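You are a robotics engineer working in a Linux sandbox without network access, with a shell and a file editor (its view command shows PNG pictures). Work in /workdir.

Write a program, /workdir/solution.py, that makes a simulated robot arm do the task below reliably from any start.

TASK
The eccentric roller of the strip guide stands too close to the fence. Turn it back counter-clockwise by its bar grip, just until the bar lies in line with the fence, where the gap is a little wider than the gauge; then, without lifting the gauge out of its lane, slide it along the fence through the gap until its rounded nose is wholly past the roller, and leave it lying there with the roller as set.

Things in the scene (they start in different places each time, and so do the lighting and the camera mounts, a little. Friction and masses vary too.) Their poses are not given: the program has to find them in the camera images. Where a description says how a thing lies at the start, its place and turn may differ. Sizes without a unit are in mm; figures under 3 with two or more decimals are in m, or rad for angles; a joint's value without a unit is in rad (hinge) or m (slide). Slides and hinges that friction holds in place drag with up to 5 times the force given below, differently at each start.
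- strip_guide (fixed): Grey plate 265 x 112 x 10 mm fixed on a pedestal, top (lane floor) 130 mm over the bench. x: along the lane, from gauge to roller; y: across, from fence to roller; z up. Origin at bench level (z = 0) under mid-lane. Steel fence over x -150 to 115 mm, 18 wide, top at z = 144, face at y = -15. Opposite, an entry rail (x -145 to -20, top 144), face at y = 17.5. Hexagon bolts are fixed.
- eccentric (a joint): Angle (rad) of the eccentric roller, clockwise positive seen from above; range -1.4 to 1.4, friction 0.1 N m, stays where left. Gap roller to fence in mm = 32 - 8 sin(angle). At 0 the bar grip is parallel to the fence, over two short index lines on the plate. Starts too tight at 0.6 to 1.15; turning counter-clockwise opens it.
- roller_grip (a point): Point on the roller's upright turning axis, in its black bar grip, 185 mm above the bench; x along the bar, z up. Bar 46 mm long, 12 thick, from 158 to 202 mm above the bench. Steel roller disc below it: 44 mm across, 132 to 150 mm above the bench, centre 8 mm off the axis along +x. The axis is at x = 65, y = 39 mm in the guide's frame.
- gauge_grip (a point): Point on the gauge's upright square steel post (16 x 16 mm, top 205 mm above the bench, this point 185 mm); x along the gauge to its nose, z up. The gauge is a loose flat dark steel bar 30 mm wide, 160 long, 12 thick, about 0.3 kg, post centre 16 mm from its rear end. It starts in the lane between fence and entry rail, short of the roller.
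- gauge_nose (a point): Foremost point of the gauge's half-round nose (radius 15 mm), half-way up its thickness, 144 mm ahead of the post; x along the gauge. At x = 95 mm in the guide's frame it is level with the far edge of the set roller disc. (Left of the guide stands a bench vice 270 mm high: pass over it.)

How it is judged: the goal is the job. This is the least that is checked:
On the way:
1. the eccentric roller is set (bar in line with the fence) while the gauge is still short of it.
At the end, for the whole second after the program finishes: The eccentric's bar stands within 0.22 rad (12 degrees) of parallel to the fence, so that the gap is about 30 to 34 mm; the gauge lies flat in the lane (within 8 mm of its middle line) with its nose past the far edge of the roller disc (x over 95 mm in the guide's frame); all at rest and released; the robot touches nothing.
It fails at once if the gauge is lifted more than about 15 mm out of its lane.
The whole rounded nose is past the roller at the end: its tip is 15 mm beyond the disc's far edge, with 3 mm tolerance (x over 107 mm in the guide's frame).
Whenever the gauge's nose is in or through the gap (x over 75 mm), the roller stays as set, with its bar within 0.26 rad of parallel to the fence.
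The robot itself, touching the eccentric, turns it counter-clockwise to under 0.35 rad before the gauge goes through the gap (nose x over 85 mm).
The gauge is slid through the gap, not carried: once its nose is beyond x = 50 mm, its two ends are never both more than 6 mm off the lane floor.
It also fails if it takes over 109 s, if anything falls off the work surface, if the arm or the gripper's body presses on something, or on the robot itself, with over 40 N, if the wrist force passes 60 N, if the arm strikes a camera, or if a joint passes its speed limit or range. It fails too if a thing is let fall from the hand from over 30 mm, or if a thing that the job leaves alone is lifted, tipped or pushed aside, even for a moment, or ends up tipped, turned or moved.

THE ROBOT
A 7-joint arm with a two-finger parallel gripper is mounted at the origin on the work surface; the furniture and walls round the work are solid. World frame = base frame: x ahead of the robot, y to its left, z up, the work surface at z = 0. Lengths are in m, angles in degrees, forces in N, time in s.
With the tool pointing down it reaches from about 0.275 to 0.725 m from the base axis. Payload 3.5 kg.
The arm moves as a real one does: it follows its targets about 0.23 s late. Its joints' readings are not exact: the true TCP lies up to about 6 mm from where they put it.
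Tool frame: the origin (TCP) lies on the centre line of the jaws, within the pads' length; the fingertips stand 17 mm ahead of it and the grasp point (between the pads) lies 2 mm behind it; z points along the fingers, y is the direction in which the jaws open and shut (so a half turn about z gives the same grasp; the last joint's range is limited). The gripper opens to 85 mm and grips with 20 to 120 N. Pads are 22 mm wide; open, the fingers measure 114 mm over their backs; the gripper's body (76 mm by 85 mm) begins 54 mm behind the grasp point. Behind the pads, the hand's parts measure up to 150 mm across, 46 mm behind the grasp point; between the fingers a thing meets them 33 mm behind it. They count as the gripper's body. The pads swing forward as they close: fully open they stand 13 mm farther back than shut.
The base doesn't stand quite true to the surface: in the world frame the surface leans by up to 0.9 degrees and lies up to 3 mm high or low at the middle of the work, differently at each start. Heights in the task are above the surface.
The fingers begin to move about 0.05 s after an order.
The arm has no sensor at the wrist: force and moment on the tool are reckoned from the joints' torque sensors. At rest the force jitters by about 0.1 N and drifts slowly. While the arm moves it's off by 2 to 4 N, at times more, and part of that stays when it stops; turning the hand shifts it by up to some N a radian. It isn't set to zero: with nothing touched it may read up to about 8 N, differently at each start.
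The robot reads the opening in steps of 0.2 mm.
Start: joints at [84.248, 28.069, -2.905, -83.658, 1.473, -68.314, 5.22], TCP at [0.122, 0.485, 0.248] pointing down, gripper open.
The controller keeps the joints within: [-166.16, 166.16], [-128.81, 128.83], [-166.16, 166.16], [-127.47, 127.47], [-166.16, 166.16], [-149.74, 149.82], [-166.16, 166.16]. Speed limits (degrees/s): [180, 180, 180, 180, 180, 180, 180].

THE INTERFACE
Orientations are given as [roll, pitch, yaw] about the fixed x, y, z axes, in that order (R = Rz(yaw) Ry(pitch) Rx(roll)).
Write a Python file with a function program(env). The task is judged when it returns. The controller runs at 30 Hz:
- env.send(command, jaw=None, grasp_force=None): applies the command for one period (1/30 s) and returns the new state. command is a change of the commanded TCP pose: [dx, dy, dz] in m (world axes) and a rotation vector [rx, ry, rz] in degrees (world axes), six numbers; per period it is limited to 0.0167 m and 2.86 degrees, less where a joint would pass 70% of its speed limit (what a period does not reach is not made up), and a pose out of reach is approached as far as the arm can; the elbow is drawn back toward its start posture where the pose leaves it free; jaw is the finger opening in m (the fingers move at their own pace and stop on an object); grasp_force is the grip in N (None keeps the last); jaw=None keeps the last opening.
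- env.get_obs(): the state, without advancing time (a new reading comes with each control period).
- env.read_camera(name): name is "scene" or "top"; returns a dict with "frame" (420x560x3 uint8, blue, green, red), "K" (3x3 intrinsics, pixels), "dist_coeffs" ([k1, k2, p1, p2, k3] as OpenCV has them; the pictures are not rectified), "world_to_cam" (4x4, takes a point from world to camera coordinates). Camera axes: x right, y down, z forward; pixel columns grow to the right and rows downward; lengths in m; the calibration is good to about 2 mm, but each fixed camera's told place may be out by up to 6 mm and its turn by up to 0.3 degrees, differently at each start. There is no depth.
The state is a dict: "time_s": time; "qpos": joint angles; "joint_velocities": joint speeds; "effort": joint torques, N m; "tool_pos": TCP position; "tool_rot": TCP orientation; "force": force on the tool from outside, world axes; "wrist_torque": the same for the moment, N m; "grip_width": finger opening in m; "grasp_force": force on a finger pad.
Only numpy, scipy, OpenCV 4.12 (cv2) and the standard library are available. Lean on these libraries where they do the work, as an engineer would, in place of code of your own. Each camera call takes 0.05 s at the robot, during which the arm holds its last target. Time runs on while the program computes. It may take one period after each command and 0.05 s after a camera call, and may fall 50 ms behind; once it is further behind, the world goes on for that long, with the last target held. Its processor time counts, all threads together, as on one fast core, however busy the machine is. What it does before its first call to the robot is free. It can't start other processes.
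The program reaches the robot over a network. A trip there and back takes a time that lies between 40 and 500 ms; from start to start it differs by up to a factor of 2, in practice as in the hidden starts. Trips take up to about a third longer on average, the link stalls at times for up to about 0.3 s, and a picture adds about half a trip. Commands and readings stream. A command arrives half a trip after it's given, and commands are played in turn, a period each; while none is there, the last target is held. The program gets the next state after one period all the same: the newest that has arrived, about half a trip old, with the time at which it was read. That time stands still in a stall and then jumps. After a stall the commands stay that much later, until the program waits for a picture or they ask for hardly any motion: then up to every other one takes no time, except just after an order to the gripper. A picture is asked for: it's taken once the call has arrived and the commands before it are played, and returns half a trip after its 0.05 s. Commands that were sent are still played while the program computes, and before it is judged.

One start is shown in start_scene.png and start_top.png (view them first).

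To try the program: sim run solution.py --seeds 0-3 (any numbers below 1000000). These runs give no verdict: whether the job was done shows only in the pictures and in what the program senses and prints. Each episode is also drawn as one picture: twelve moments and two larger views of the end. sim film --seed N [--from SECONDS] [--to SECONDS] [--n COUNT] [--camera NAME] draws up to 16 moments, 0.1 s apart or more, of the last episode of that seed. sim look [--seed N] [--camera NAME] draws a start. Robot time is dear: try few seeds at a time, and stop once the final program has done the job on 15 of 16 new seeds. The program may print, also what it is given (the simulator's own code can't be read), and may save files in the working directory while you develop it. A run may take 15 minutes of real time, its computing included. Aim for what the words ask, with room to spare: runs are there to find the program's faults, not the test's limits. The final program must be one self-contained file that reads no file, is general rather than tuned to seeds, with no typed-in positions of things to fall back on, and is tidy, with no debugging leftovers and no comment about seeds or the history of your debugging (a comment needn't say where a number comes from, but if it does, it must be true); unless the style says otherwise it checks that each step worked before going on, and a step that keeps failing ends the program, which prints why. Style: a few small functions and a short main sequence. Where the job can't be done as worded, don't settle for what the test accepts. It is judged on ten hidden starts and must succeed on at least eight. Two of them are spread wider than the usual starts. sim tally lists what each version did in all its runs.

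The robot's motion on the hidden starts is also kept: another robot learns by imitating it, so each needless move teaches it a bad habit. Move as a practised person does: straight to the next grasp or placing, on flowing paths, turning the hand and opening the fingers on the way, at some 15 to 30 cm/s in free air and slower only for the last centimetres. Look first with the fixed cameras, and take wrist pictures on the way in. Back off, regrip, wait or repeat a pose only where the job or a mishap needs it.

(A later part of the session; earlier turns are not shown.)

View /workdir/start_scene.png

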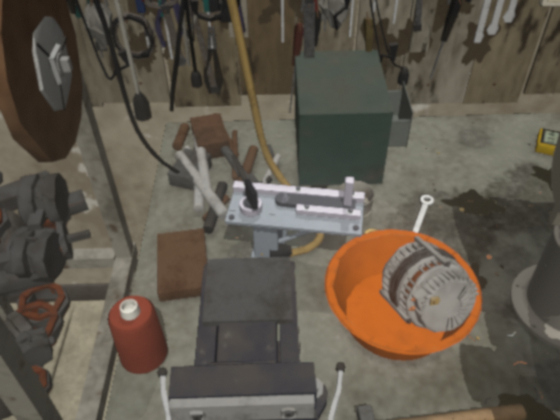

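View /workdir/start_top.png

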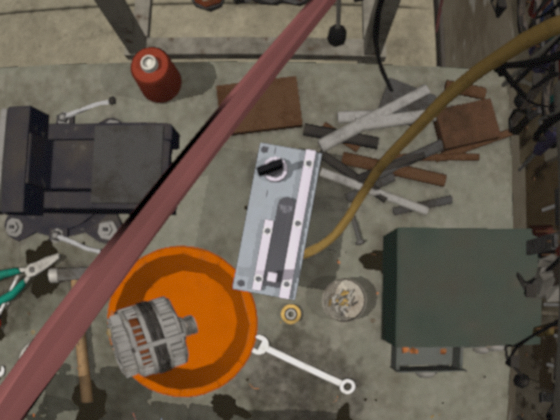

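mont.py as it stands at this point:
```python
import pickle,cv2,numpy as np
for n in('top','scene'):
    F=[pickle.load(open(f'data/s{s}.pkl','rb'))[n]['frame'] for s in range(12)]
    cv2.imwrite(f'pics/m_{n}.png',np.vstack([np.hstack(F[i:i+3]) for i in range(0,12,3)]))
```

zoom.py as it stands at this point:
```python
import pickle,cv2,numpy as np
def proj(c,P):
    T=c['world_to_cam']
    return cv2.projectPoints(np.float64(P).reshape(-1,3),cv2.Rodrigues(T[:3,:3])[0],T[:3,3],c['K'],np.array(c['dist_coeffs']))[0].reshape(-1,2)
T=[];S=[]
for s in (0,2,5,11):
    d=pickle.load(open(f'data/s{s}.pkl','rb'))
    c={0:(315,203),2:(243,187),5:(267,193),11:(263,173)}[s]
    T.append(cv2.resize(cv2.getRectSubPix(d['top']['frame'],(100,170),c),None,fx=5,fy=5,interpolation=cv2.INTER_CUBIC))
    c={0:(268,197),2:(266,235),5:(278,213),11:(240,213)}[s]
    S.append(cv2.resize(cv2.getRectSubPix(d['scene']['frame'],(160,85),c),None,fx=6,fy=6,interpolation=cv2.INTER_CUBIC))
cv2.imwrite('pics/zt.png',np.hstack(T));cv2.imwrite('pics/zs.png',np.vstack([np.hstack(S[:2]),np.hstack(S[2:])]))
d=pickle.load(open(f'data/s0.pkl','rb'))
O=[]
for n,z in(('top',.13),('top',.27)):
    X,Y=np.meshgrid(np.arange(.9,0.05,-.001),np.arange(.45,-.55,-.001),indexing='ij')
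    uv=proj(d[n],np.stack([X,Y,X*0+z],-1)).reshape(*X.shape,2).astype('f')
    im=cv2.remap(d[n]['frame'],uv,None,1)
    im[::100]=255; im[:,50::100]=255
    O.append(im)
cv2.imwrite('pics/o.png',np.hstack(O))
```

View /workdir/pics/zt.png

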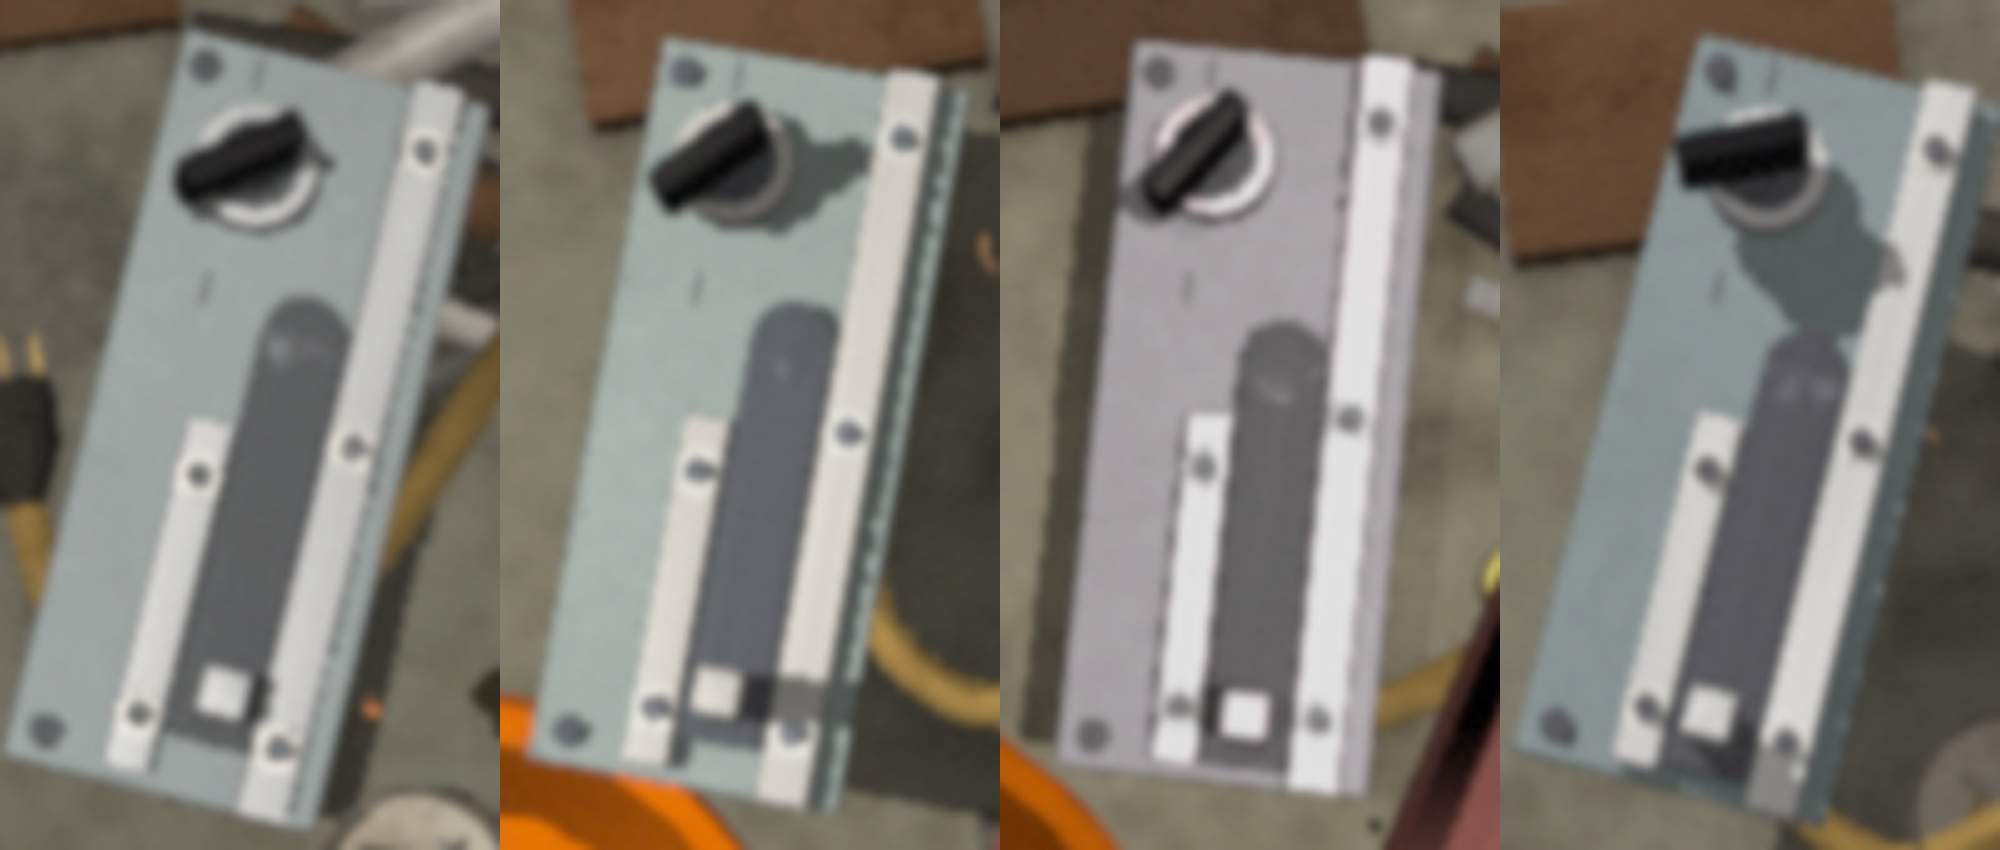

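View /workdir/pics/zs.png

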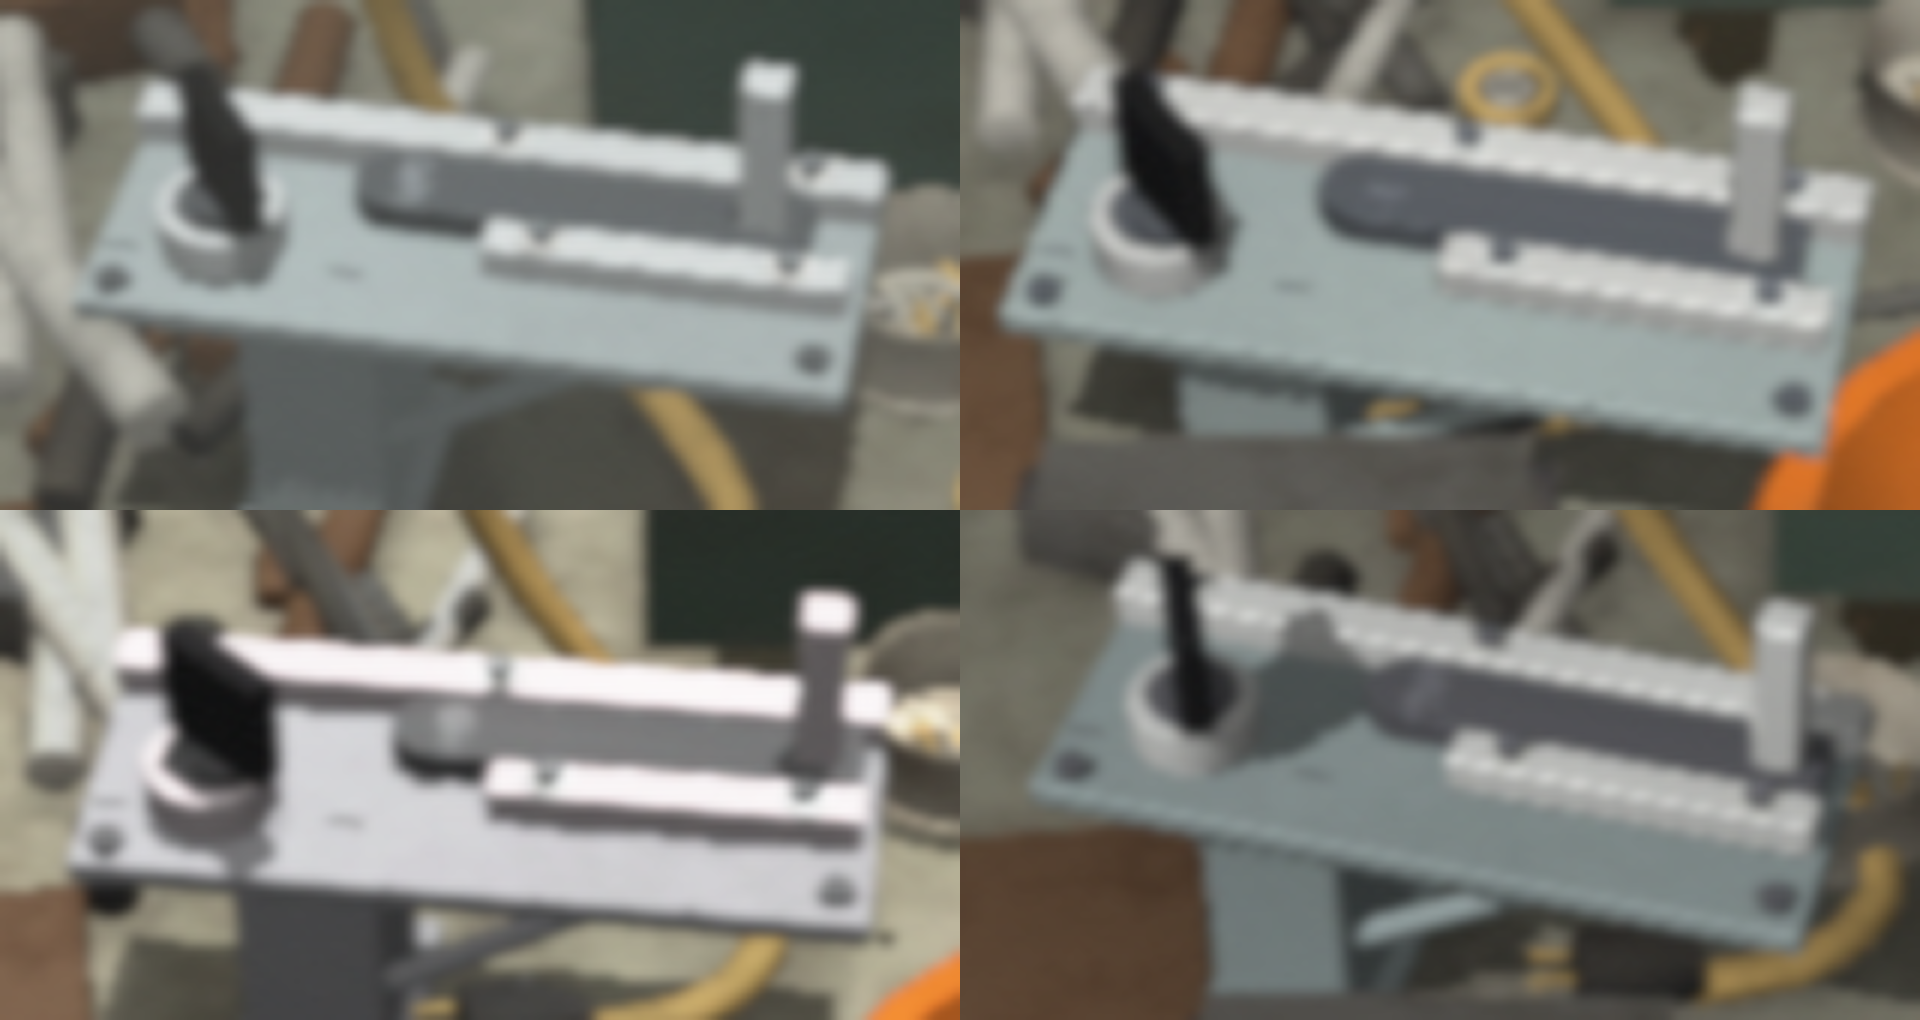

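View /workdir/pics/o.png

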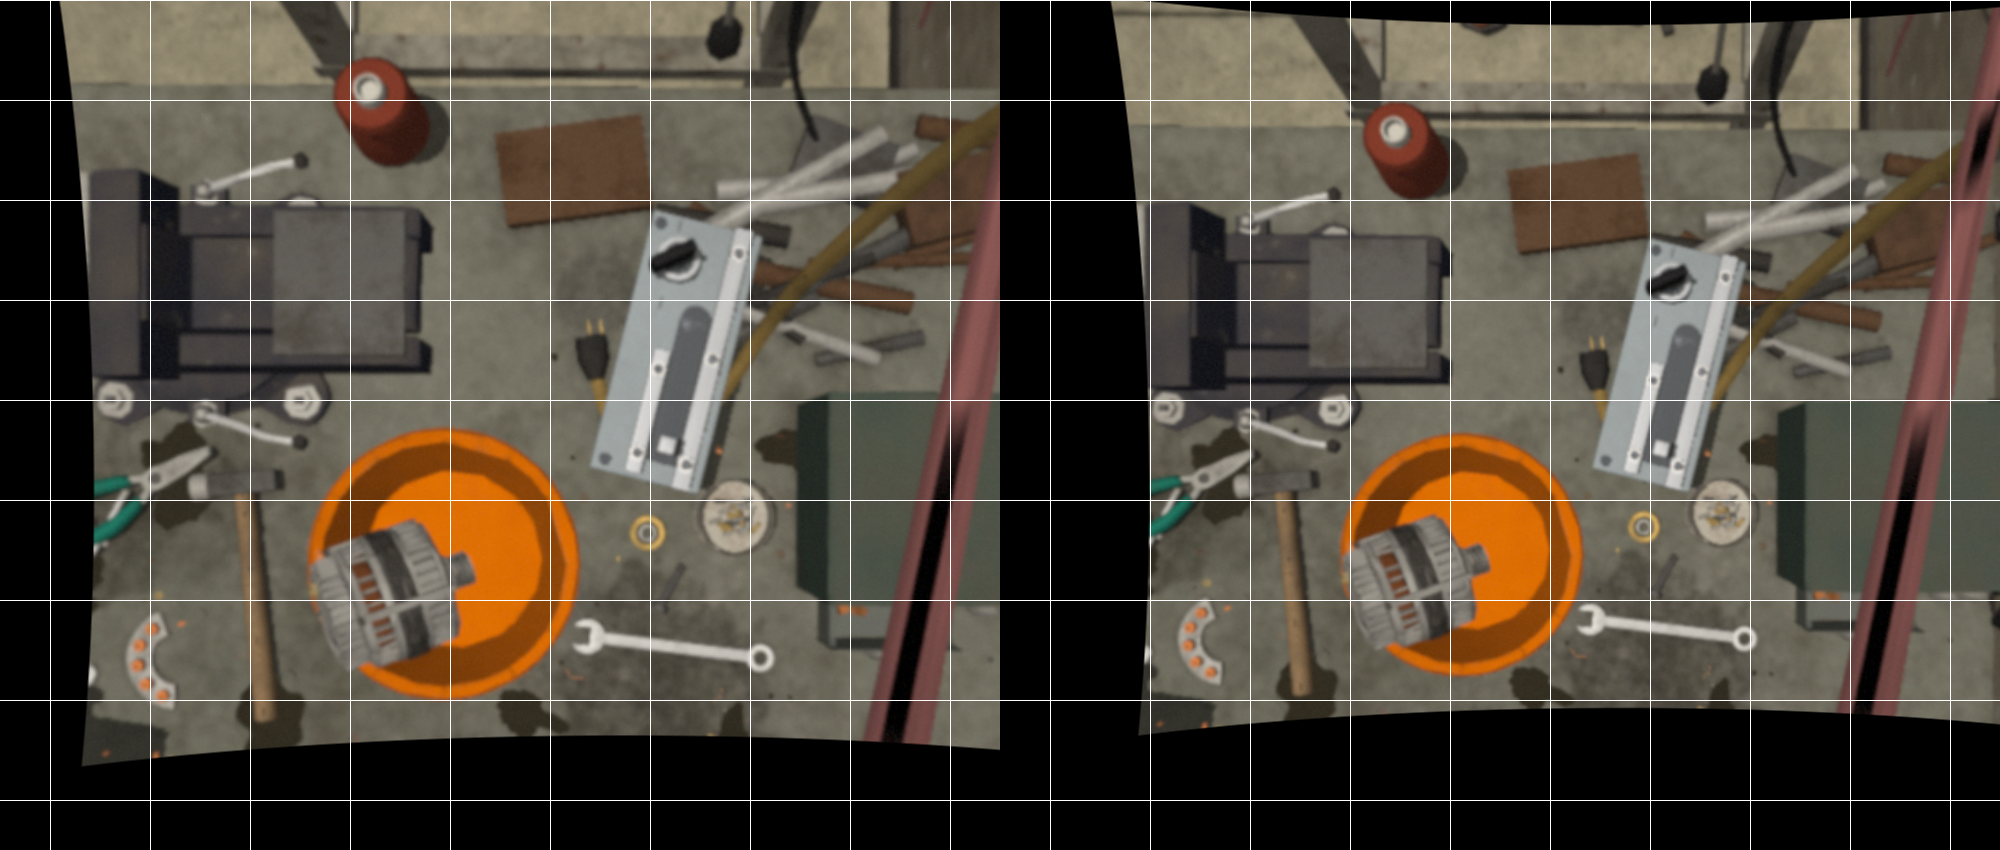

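```bash
cd /workdir; cat > vis.py <<'E'
"""Set the strip guide's eccentric roller, then slide the gauge through the gap."""
import cv2
import numpy as np
from scipy.interpolate import BSpline
from scipy.optimize import least_squares
from scipy.spatial.transform import Rotation

cv2.setNumThreads(1)

# Geometry in the guide's frame, mm.
AXIS_X, AXIS_Y = 65, 39
POST_TO_NOSE = 144

# The scene estimate is one vector: the guide's origin (mm) and roll, pitch, yaw (degrees), the bar's
# angle (degrees, clockwise), the post's place in the lane (mm), and each camera's error (pixels).
X, Y, Z, ROLL, PITCH, YAW, BAR, POST_X, POST_Y = range(9)
SHIFT = {"top": slice(9, 11), "scene": slice(11, 13)}
PRIOR_SPREAD = np.array([np.inf, np.inf, 2, 0.5, 0.5, np.inf, np.inf, np.inf, 2, 2, 2, 2, 2])
PLATE, STEEL, GAUGE, BOLT, BLACK = MATERIALS = range(5)


class StepFailed(Exception):
    """A step did not work; the message says why."""


# ---------------------------------------------------------------- seeing

def to_world(scene, points):
    """Guide frame (mm) to world frame (m)."""
    turn = Rotation.from_euler("xyz", scene[ROLL:YAW + 1], degrees=True)
    return (turn.apply(points) + scene[:3]) / 1000


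def project(camera, points):
    pose = np.asarray(camera["world_to_cam"])
    pixels, _ = cv2.projectPoints(points, cv2.Rodrigues(pose[:3, :3])[0], pose[:3, 3],
                                  np.asarray(camera["K"]), np.asarray(camera["dist_coeffs"]))
    return pixels[:, 0]


def box(x0, x1, y0, y1, z0, z1):
    return np.array([(x, y, z) for z in (z0, z1) for x in (x0, x1) for y in (y0, y1)], float)


def cylinder(x, y, radius, z0, z1):
    around = np.linspace(0, 4 * np.pi, 32, endpoint=False)
    return np.column_stack([x + radius * np.cos(around), y + radius * np.sin(around), np.repeat([z0, z1], 16)])


def solids(scene):
    """The guide's parts as (material, corners), in drawing order; a part's top corners come last."""
    x, y = scene[POST_X], scene[POST_Y]
    turn = Rotation.from_euler("z", -scene[BAR], degrees=True)
    axis = np.array([AXIS_X, AXIS_Y, 0])
    disc = axis + turn.apply([8, 0, 0])
    return [(PLATE, box(-150, 115, -42, 70, 120, 130)),
            (STEEL, box(-150, 115, -33, -15, 130, 144)),
            *[(BOLT, cylinder(at, -24, 4.5, 144, 147)) for at in (-125, -15, 92)],
            (GAUGE, np.insert(cylinder(x + 129, y, 15, 130, 142), 16, box(x - 16, x, y - 15, y + 15, 130, 142), 0)),
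            (STEEL, box(-145, -20, 17.5, 32, 130, 144)),
            *[(BOLT, cylinder(at, 25, 4.5, 144, 147)) for at in (-125, -40)],
            *[(BOLT, cylinder(at, 60, 6, 130, 134)) for at in (-138, 103)],
            (STEEL, box(x - 8, x + 8, y - 8, y + 8, 142, 205)),
            (STEEL, cylinder(*disc[:2], 22, 132, 150)),
            (BOLT, cylinder(*disc[:2], 15, 150, 152)),
            (BLACK, axis + turn.apply(box(-23, 23, -6, 6, 158, 202)))]


class View:
    """The patch of one picture round the guide, to be compared with drawings of the model."""
    OVERSAMPLE = 4

    def __init__(self, name, camera, scene):
        self.name, self.camera = name, camera
        corners = np.vstack([pixels for _, pixels in self.outlines(scene)])
        left, top, width, height = cv2.boundingRect(np.float32(corners))
        self.origin, self.size = np.array([left - 6, top - 6]), np.array([width + 12, height + 12])
        patch = cv2.getRectSubPix(camera["frame"], self.size, self.origin + (self.size - 1) / 2)
        self.grey = np.float32(cv2.cvtColor(patch, cv2.COLOR_BGR2GRAY))
        self.hidden = cv2.dilate(np.uint8(patch[..., 2] > 1.25 * patch[..., 1] + 5), np.ones((5, 5))) > 0
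        self.learn_shades(scene)

    def outlines(self, scene):
        materials, parts = zip(*solids(scene))
        pixels = project(self.camera, to_world(scene, np.vstack(parts))) + scene[SHIFT[self.name]]
        return list(zip(materials, np.split(pixels, np.cumsum([len(part) for part in parts]))))

    def draw(self, outlines, shades):
        """Draw the model with a (side, top) grey level for each material."""
        canvas = np.zeros(self.size[::-1] * self.OVERSAMPLE, np.uint8)
        for material, pixels in outlines:
            fine = np.int32(((pixels - self.origin + 0.5) * self.OVERSAMPLE - 0.5) * 16)
            for face, shade in zip((fine, fine[len(fine) // 2:]), shades[material]):
                cv2.fillConvexPoly(canvas, cv2.convexHull(face), float(shade), shift=4)
        return cv2.GaussianBlur(np.float32(cv2.resize(canvas, self.size, interpolation=cv2.INTER_AREA)), (5, 5), 0.8)

    def learn_shades(self, scene):
        """Choose the pixels to compare and read each face's grey level off the picture."""
        outlines, count = self.outlines(scene), 2 * len(MATERIALS)
        cover = np.array([self.draw(outlines, 255 * one.reshape(-1, 2)) for one in np.eye(count)])
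        self.used = (cover.sum(0) > 240) & ~self.hidden
        cover *= self.used
        self.shades = np.reshape([np.median(self.grey[face >= 0.85 * face.max()]) for face in cover], (-1, 2))

    def misfit(self, scene):
        """Grey level errors, the large ones (shadows, things in front) flattened."""
        error = (self.draw(self.outlines(scene), self.shades) - self.grey)[self.used] / 25
        return np.sign(error) * np.sqrt(np.log1p(error ** 2))


def rough_scene(cameras):
    """Find the lane's bright and dark stripes in plan views of the area that the arm reaches."""
    cell, half = 4, 42
    xs, ys = np.arange(100, 950, cell), np.arange(-600, 400, cell)
    grid = np.stack(np.meshgrid(xs, ys, [142.0]), -1).reshape(-1, 3) / 1000
    plan = 0
    for camera in cameras.values():
        pixels = np.float32(project(camera, grid)).reshape(len(ys), len(xs), 2)
        grey = cv2.remap(np.float32(camera["frame"].min(2)), pixels, None, cv2.INTER_LINEAR, None, cv2.BORDER_REPLICATE)
        plan = plan + cv2.GaussianBlur(grey, None, 1) - cv2.GaussianBlur(grey, None, 8)
    stripes = [(60, box(-150, 115, -42, 70, 0, 0)), (130, box(-150, 115, -33, -15, 0, 0)),
               (130, box(-145, -20, 18, 32, 0, 0)), (0, box(-135, 20, -12, 14, 0, 0)),
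               (-40, cylinder(AXIS_X, AXIS_Y, 12, 0, 0))]
    matches = []
    for yaw in range(-90, 90, 3):
        template = np.zeros((2 * half + 1, 2 * half + 1), np.float32)
        for shade, corners in stripes:
            turned = Rotation.from_euler("z", yaw, degrees=True).apply(corners)[:, :2]
            cv2.fillConvexPoly(template, cv2.convexHull(np.int32((turned / cell + half) * 16)), shade, shift=4)
        template = cv2.GaussianBlur(template, None, 1) - cv2.GaussianBlur(template, None, 8)
        _, score, _, (column, row) = cv2.minMaxLoc(cv2.matchTemplate(plan, template, cv2.TM_CCOEFF_NORMED))
        matches.append((score, xs[column + half], ys[row + half], yaw))
    scene = np.zeros(len(PRIOR_SPREAD))
    score, scene[X], scene[Y], scene[YAW] = max(matches)
    print('score',round(score,2),scene[[X,Y,YAW]],end=' ')
    scene[BAR], scene[POST_X] = 50, -120
    return scene


def scan(views, scene, index, values):
    """Set one unknown to the value that fits the pictures best."""
    trials = np.tile(scene, (len(values), 1))
    trials[:, index] = values
    return min(trials, key=lambda trial: sum(np.sum(view.misfit(trial) ** 2) for view in views))


def refine(views, scene, rounds):
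    """Gauss-Newton fit of the whole scene to the pictures."""
    steps = np.diag([1, 1, 1, 1, 0.5, 0.5, 3, 1, 1, 0.5, 0.5, 0.5, 0.5])

    def residuals(trial):
        return np.concatenate([view.misfit(trial) for view in views] + [trial / PRIOR_SPREAD])

    def jacobian(trial):
        return np.column_stack([(residuals(trial + s/2) - residuals(trial - s/2)) / s.sum() for s in steps])
    for view in views:
        view.learn_shades(scene)
    return least_squares(residuals, scene, jacobian, max_nfev=rounds).x


def locate(cameras):
    scene = rough_scene(cameras)
    views = [View(name, camera, scene) for name, camera in cameras.items()]
    scene = refine(views, scene, 6)
    for v in views: v.learn_shades(scene)
    scene = scan(views, scene, BAR, range(-80, 81, 8))
    scene = scan(views, scene, POST_X, range(-150, -80, 3))
    return refine(views, scene, 6), views
E
cat > tv.py <<'E'
import pickle,time,cv2,numpy as np,vis as V
np.set_printoptions(precision=1,suppress=True,linewidth=200)
rows=[];orth={'top':[],'scene':[]}
for s in range(14):
    d=pickle.load(open(f'data/s{s}.pkl','rb'));d.pop('obs')
    t=time.process_time();sc,views=V.locate(d);print(s,sc,round(time.process_time()-t,2),[round(float(np.mean(v.misfit(sc)**2)),2) for v in views],np.hypot(*V.to_world(sc,[65,39,185])[:2]).round(3))
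    r=[]
    for v in views:
        m=v.draw(v.outlines(sc),v.shades)
        for a in (v.grey,m,128+2*(m-v.grey)*v.used):
            if v.name=='top':a=np.rot90(a)
            c=np.zeros((105,170));a=a[:105,:170];c[:a.shape[0],:a.shape[1]]=a;r.append(c)
        gx,gy=np.meshgrid(np.arange(-160,130,.2),np.arange(80,-90,-.2))
        uv=(V.project(v.camera,V.to_world(sc,np.stack([gx,gy,gx*0+140],-1).reshape(-1,3)))+sc[V.SHIFT[v.name]]-v.origin).reshape(*gx.shape,2).astype('f')
        orth[v.name].append(np.hstack([cv2.remap(v.grey,uv,None,2),cv2.remap(m,uv,None,2)]))
    rows.append(np.hstack(r))
cv2.imwrite('pics/fit.png',cv2.resize(np.clip(np.vstack(rows[:10]),0,255).astype('u1'),None,fx=1.8,fy=1.8))
cv2.imwrite('pics/o.png',cv2.resize(np.clip(np.vstack([np.mean(orth[n],0) for n in orth]),0,255).astype('u1'),None,fx=.66,fy=.66))
E
OMP_NUM_THREADS=1 python3 tv.py
```

View /workdir/pics/fit.png

View /workdir/pics/o.png

```text
score 0.73 [ 560. -244.  -15.] 0 [ 559.1 -240.5   -0.6    0.4    0.6  -14.5   52.9 -112.7    1.     0.1   -0.9    4.1   -0.6] 1.25 [0.17, 0.11] 0.671
score 0.65 [ 656. -132.    9.] 1 [ 661.  -138.6   -4.     0.6    0.6   10.    55.4 -123.1    1.5   -3.8    6.5    1.8    1.9] 1.41 [0.15, 0.19] 0.726
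score 0.68 [ 576. -120.  -12.] 2 [ 577.3 -128.9   -1.7    0.4    0.   -12.4   46.9 -116.7    0.6   -1.4   -1.     2.4    5. ] 1.27 [0.4, 0.12] 0.657
score 0.72 [ 612. -192.    0.] 3 [ 619.3 -190.5   -4.2   -0.1   -0.8    0.5   59.  -127.    -0.     0.9    3.3    1.6   -0.2] 1.1 [0.17, 0.15] 0.698
score 0.7 [ 592. -200.  -12.] 4 [ 581.1 -199.1   -0.1   -0.5    1.   -12.6   63.3 -116.7    1.4   -1.9   -1.6   -4.3   -1.4] 1.22 [0.16, 0.15] 0.679
score 0.68 [ 576. -172.   -6.] 5 [ 576.3 -173.7   -3.5    0.1    0.4   -7.3   40.8 -127.6   -0.    -1.1    0.8   -2.6   -0.8] 1.16 [0.18, 0.33] 0.663
score 0.63 [ 544. -168.   -3.] 6 [ 541.9 -170.3   -0.8   -0.2    0.8   -4.8   57.2 -110.3    0.2   -1.3    2.    -0.6    0.3] 1.15 [0.21, 0.18] 0.627
score 0.72 [ 556. -132.   -9.] 7 [ 562.7 -135.4   -4.5    0.4   -0.3   -8.7   62.2 -123.6    0.1   -1.5    1.7    4.5    0.4] 1.06 [0.13, 0.2] 0.641
score 0.76 [ 636. -128.    6.] 8 [ 639.  -130.6   -2.     0.     0.5    5.6   39.2 -112.     0.2   -1.     4.3    0.6    0.5] 1.26 [0.15, 0.17] 0.707
score 0.61 [ 636. -100.    6.] 9 [ 640.5 -110.1   -4.8    0.3    1.2    5.1   37.6 -114.8    0.4   -4.1   -0.6    4.4    3.4] 1.24 [0.23, 0.28] 0.709
score 0.72 [ 620. -104.  -12.] 10 [ 625.9 -106.8    2.    -0.5    0.2  -10.6   50.8 -118.3    0.4   -2.4    3.3    2.8    3. ] 1.17 [0.12, 0.23] 0.702
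score 0.7 [ 616. -160.  -15.] 11 [ 625.5 -163.4  -10.2   -0.3   -0.2  -13.8   64.2 -125.8    0.2   -0.5    5.2    2.5   -2.6] 1.31 [0.38, 0.32] 0.711
score 0.73 [ 636. -156.   -9.] 12 [ 636.7 -158.9   -0.9   -0.5   -0.7  -10.    64.4 -122.     0.5   -2.9   -0.3   -0.1   -0.7] 1.27 [0.12, 0.21] 0.717
score 0.69 [ 608. -200.   -6.] 13 [ 612.2 -201.    -3.5    0.4    0.5   -7.9   65.  -127.6   -0.    -0.9    1.4    4.8   -1. ] 1.07 [0.16, 0.18] 0.705
```

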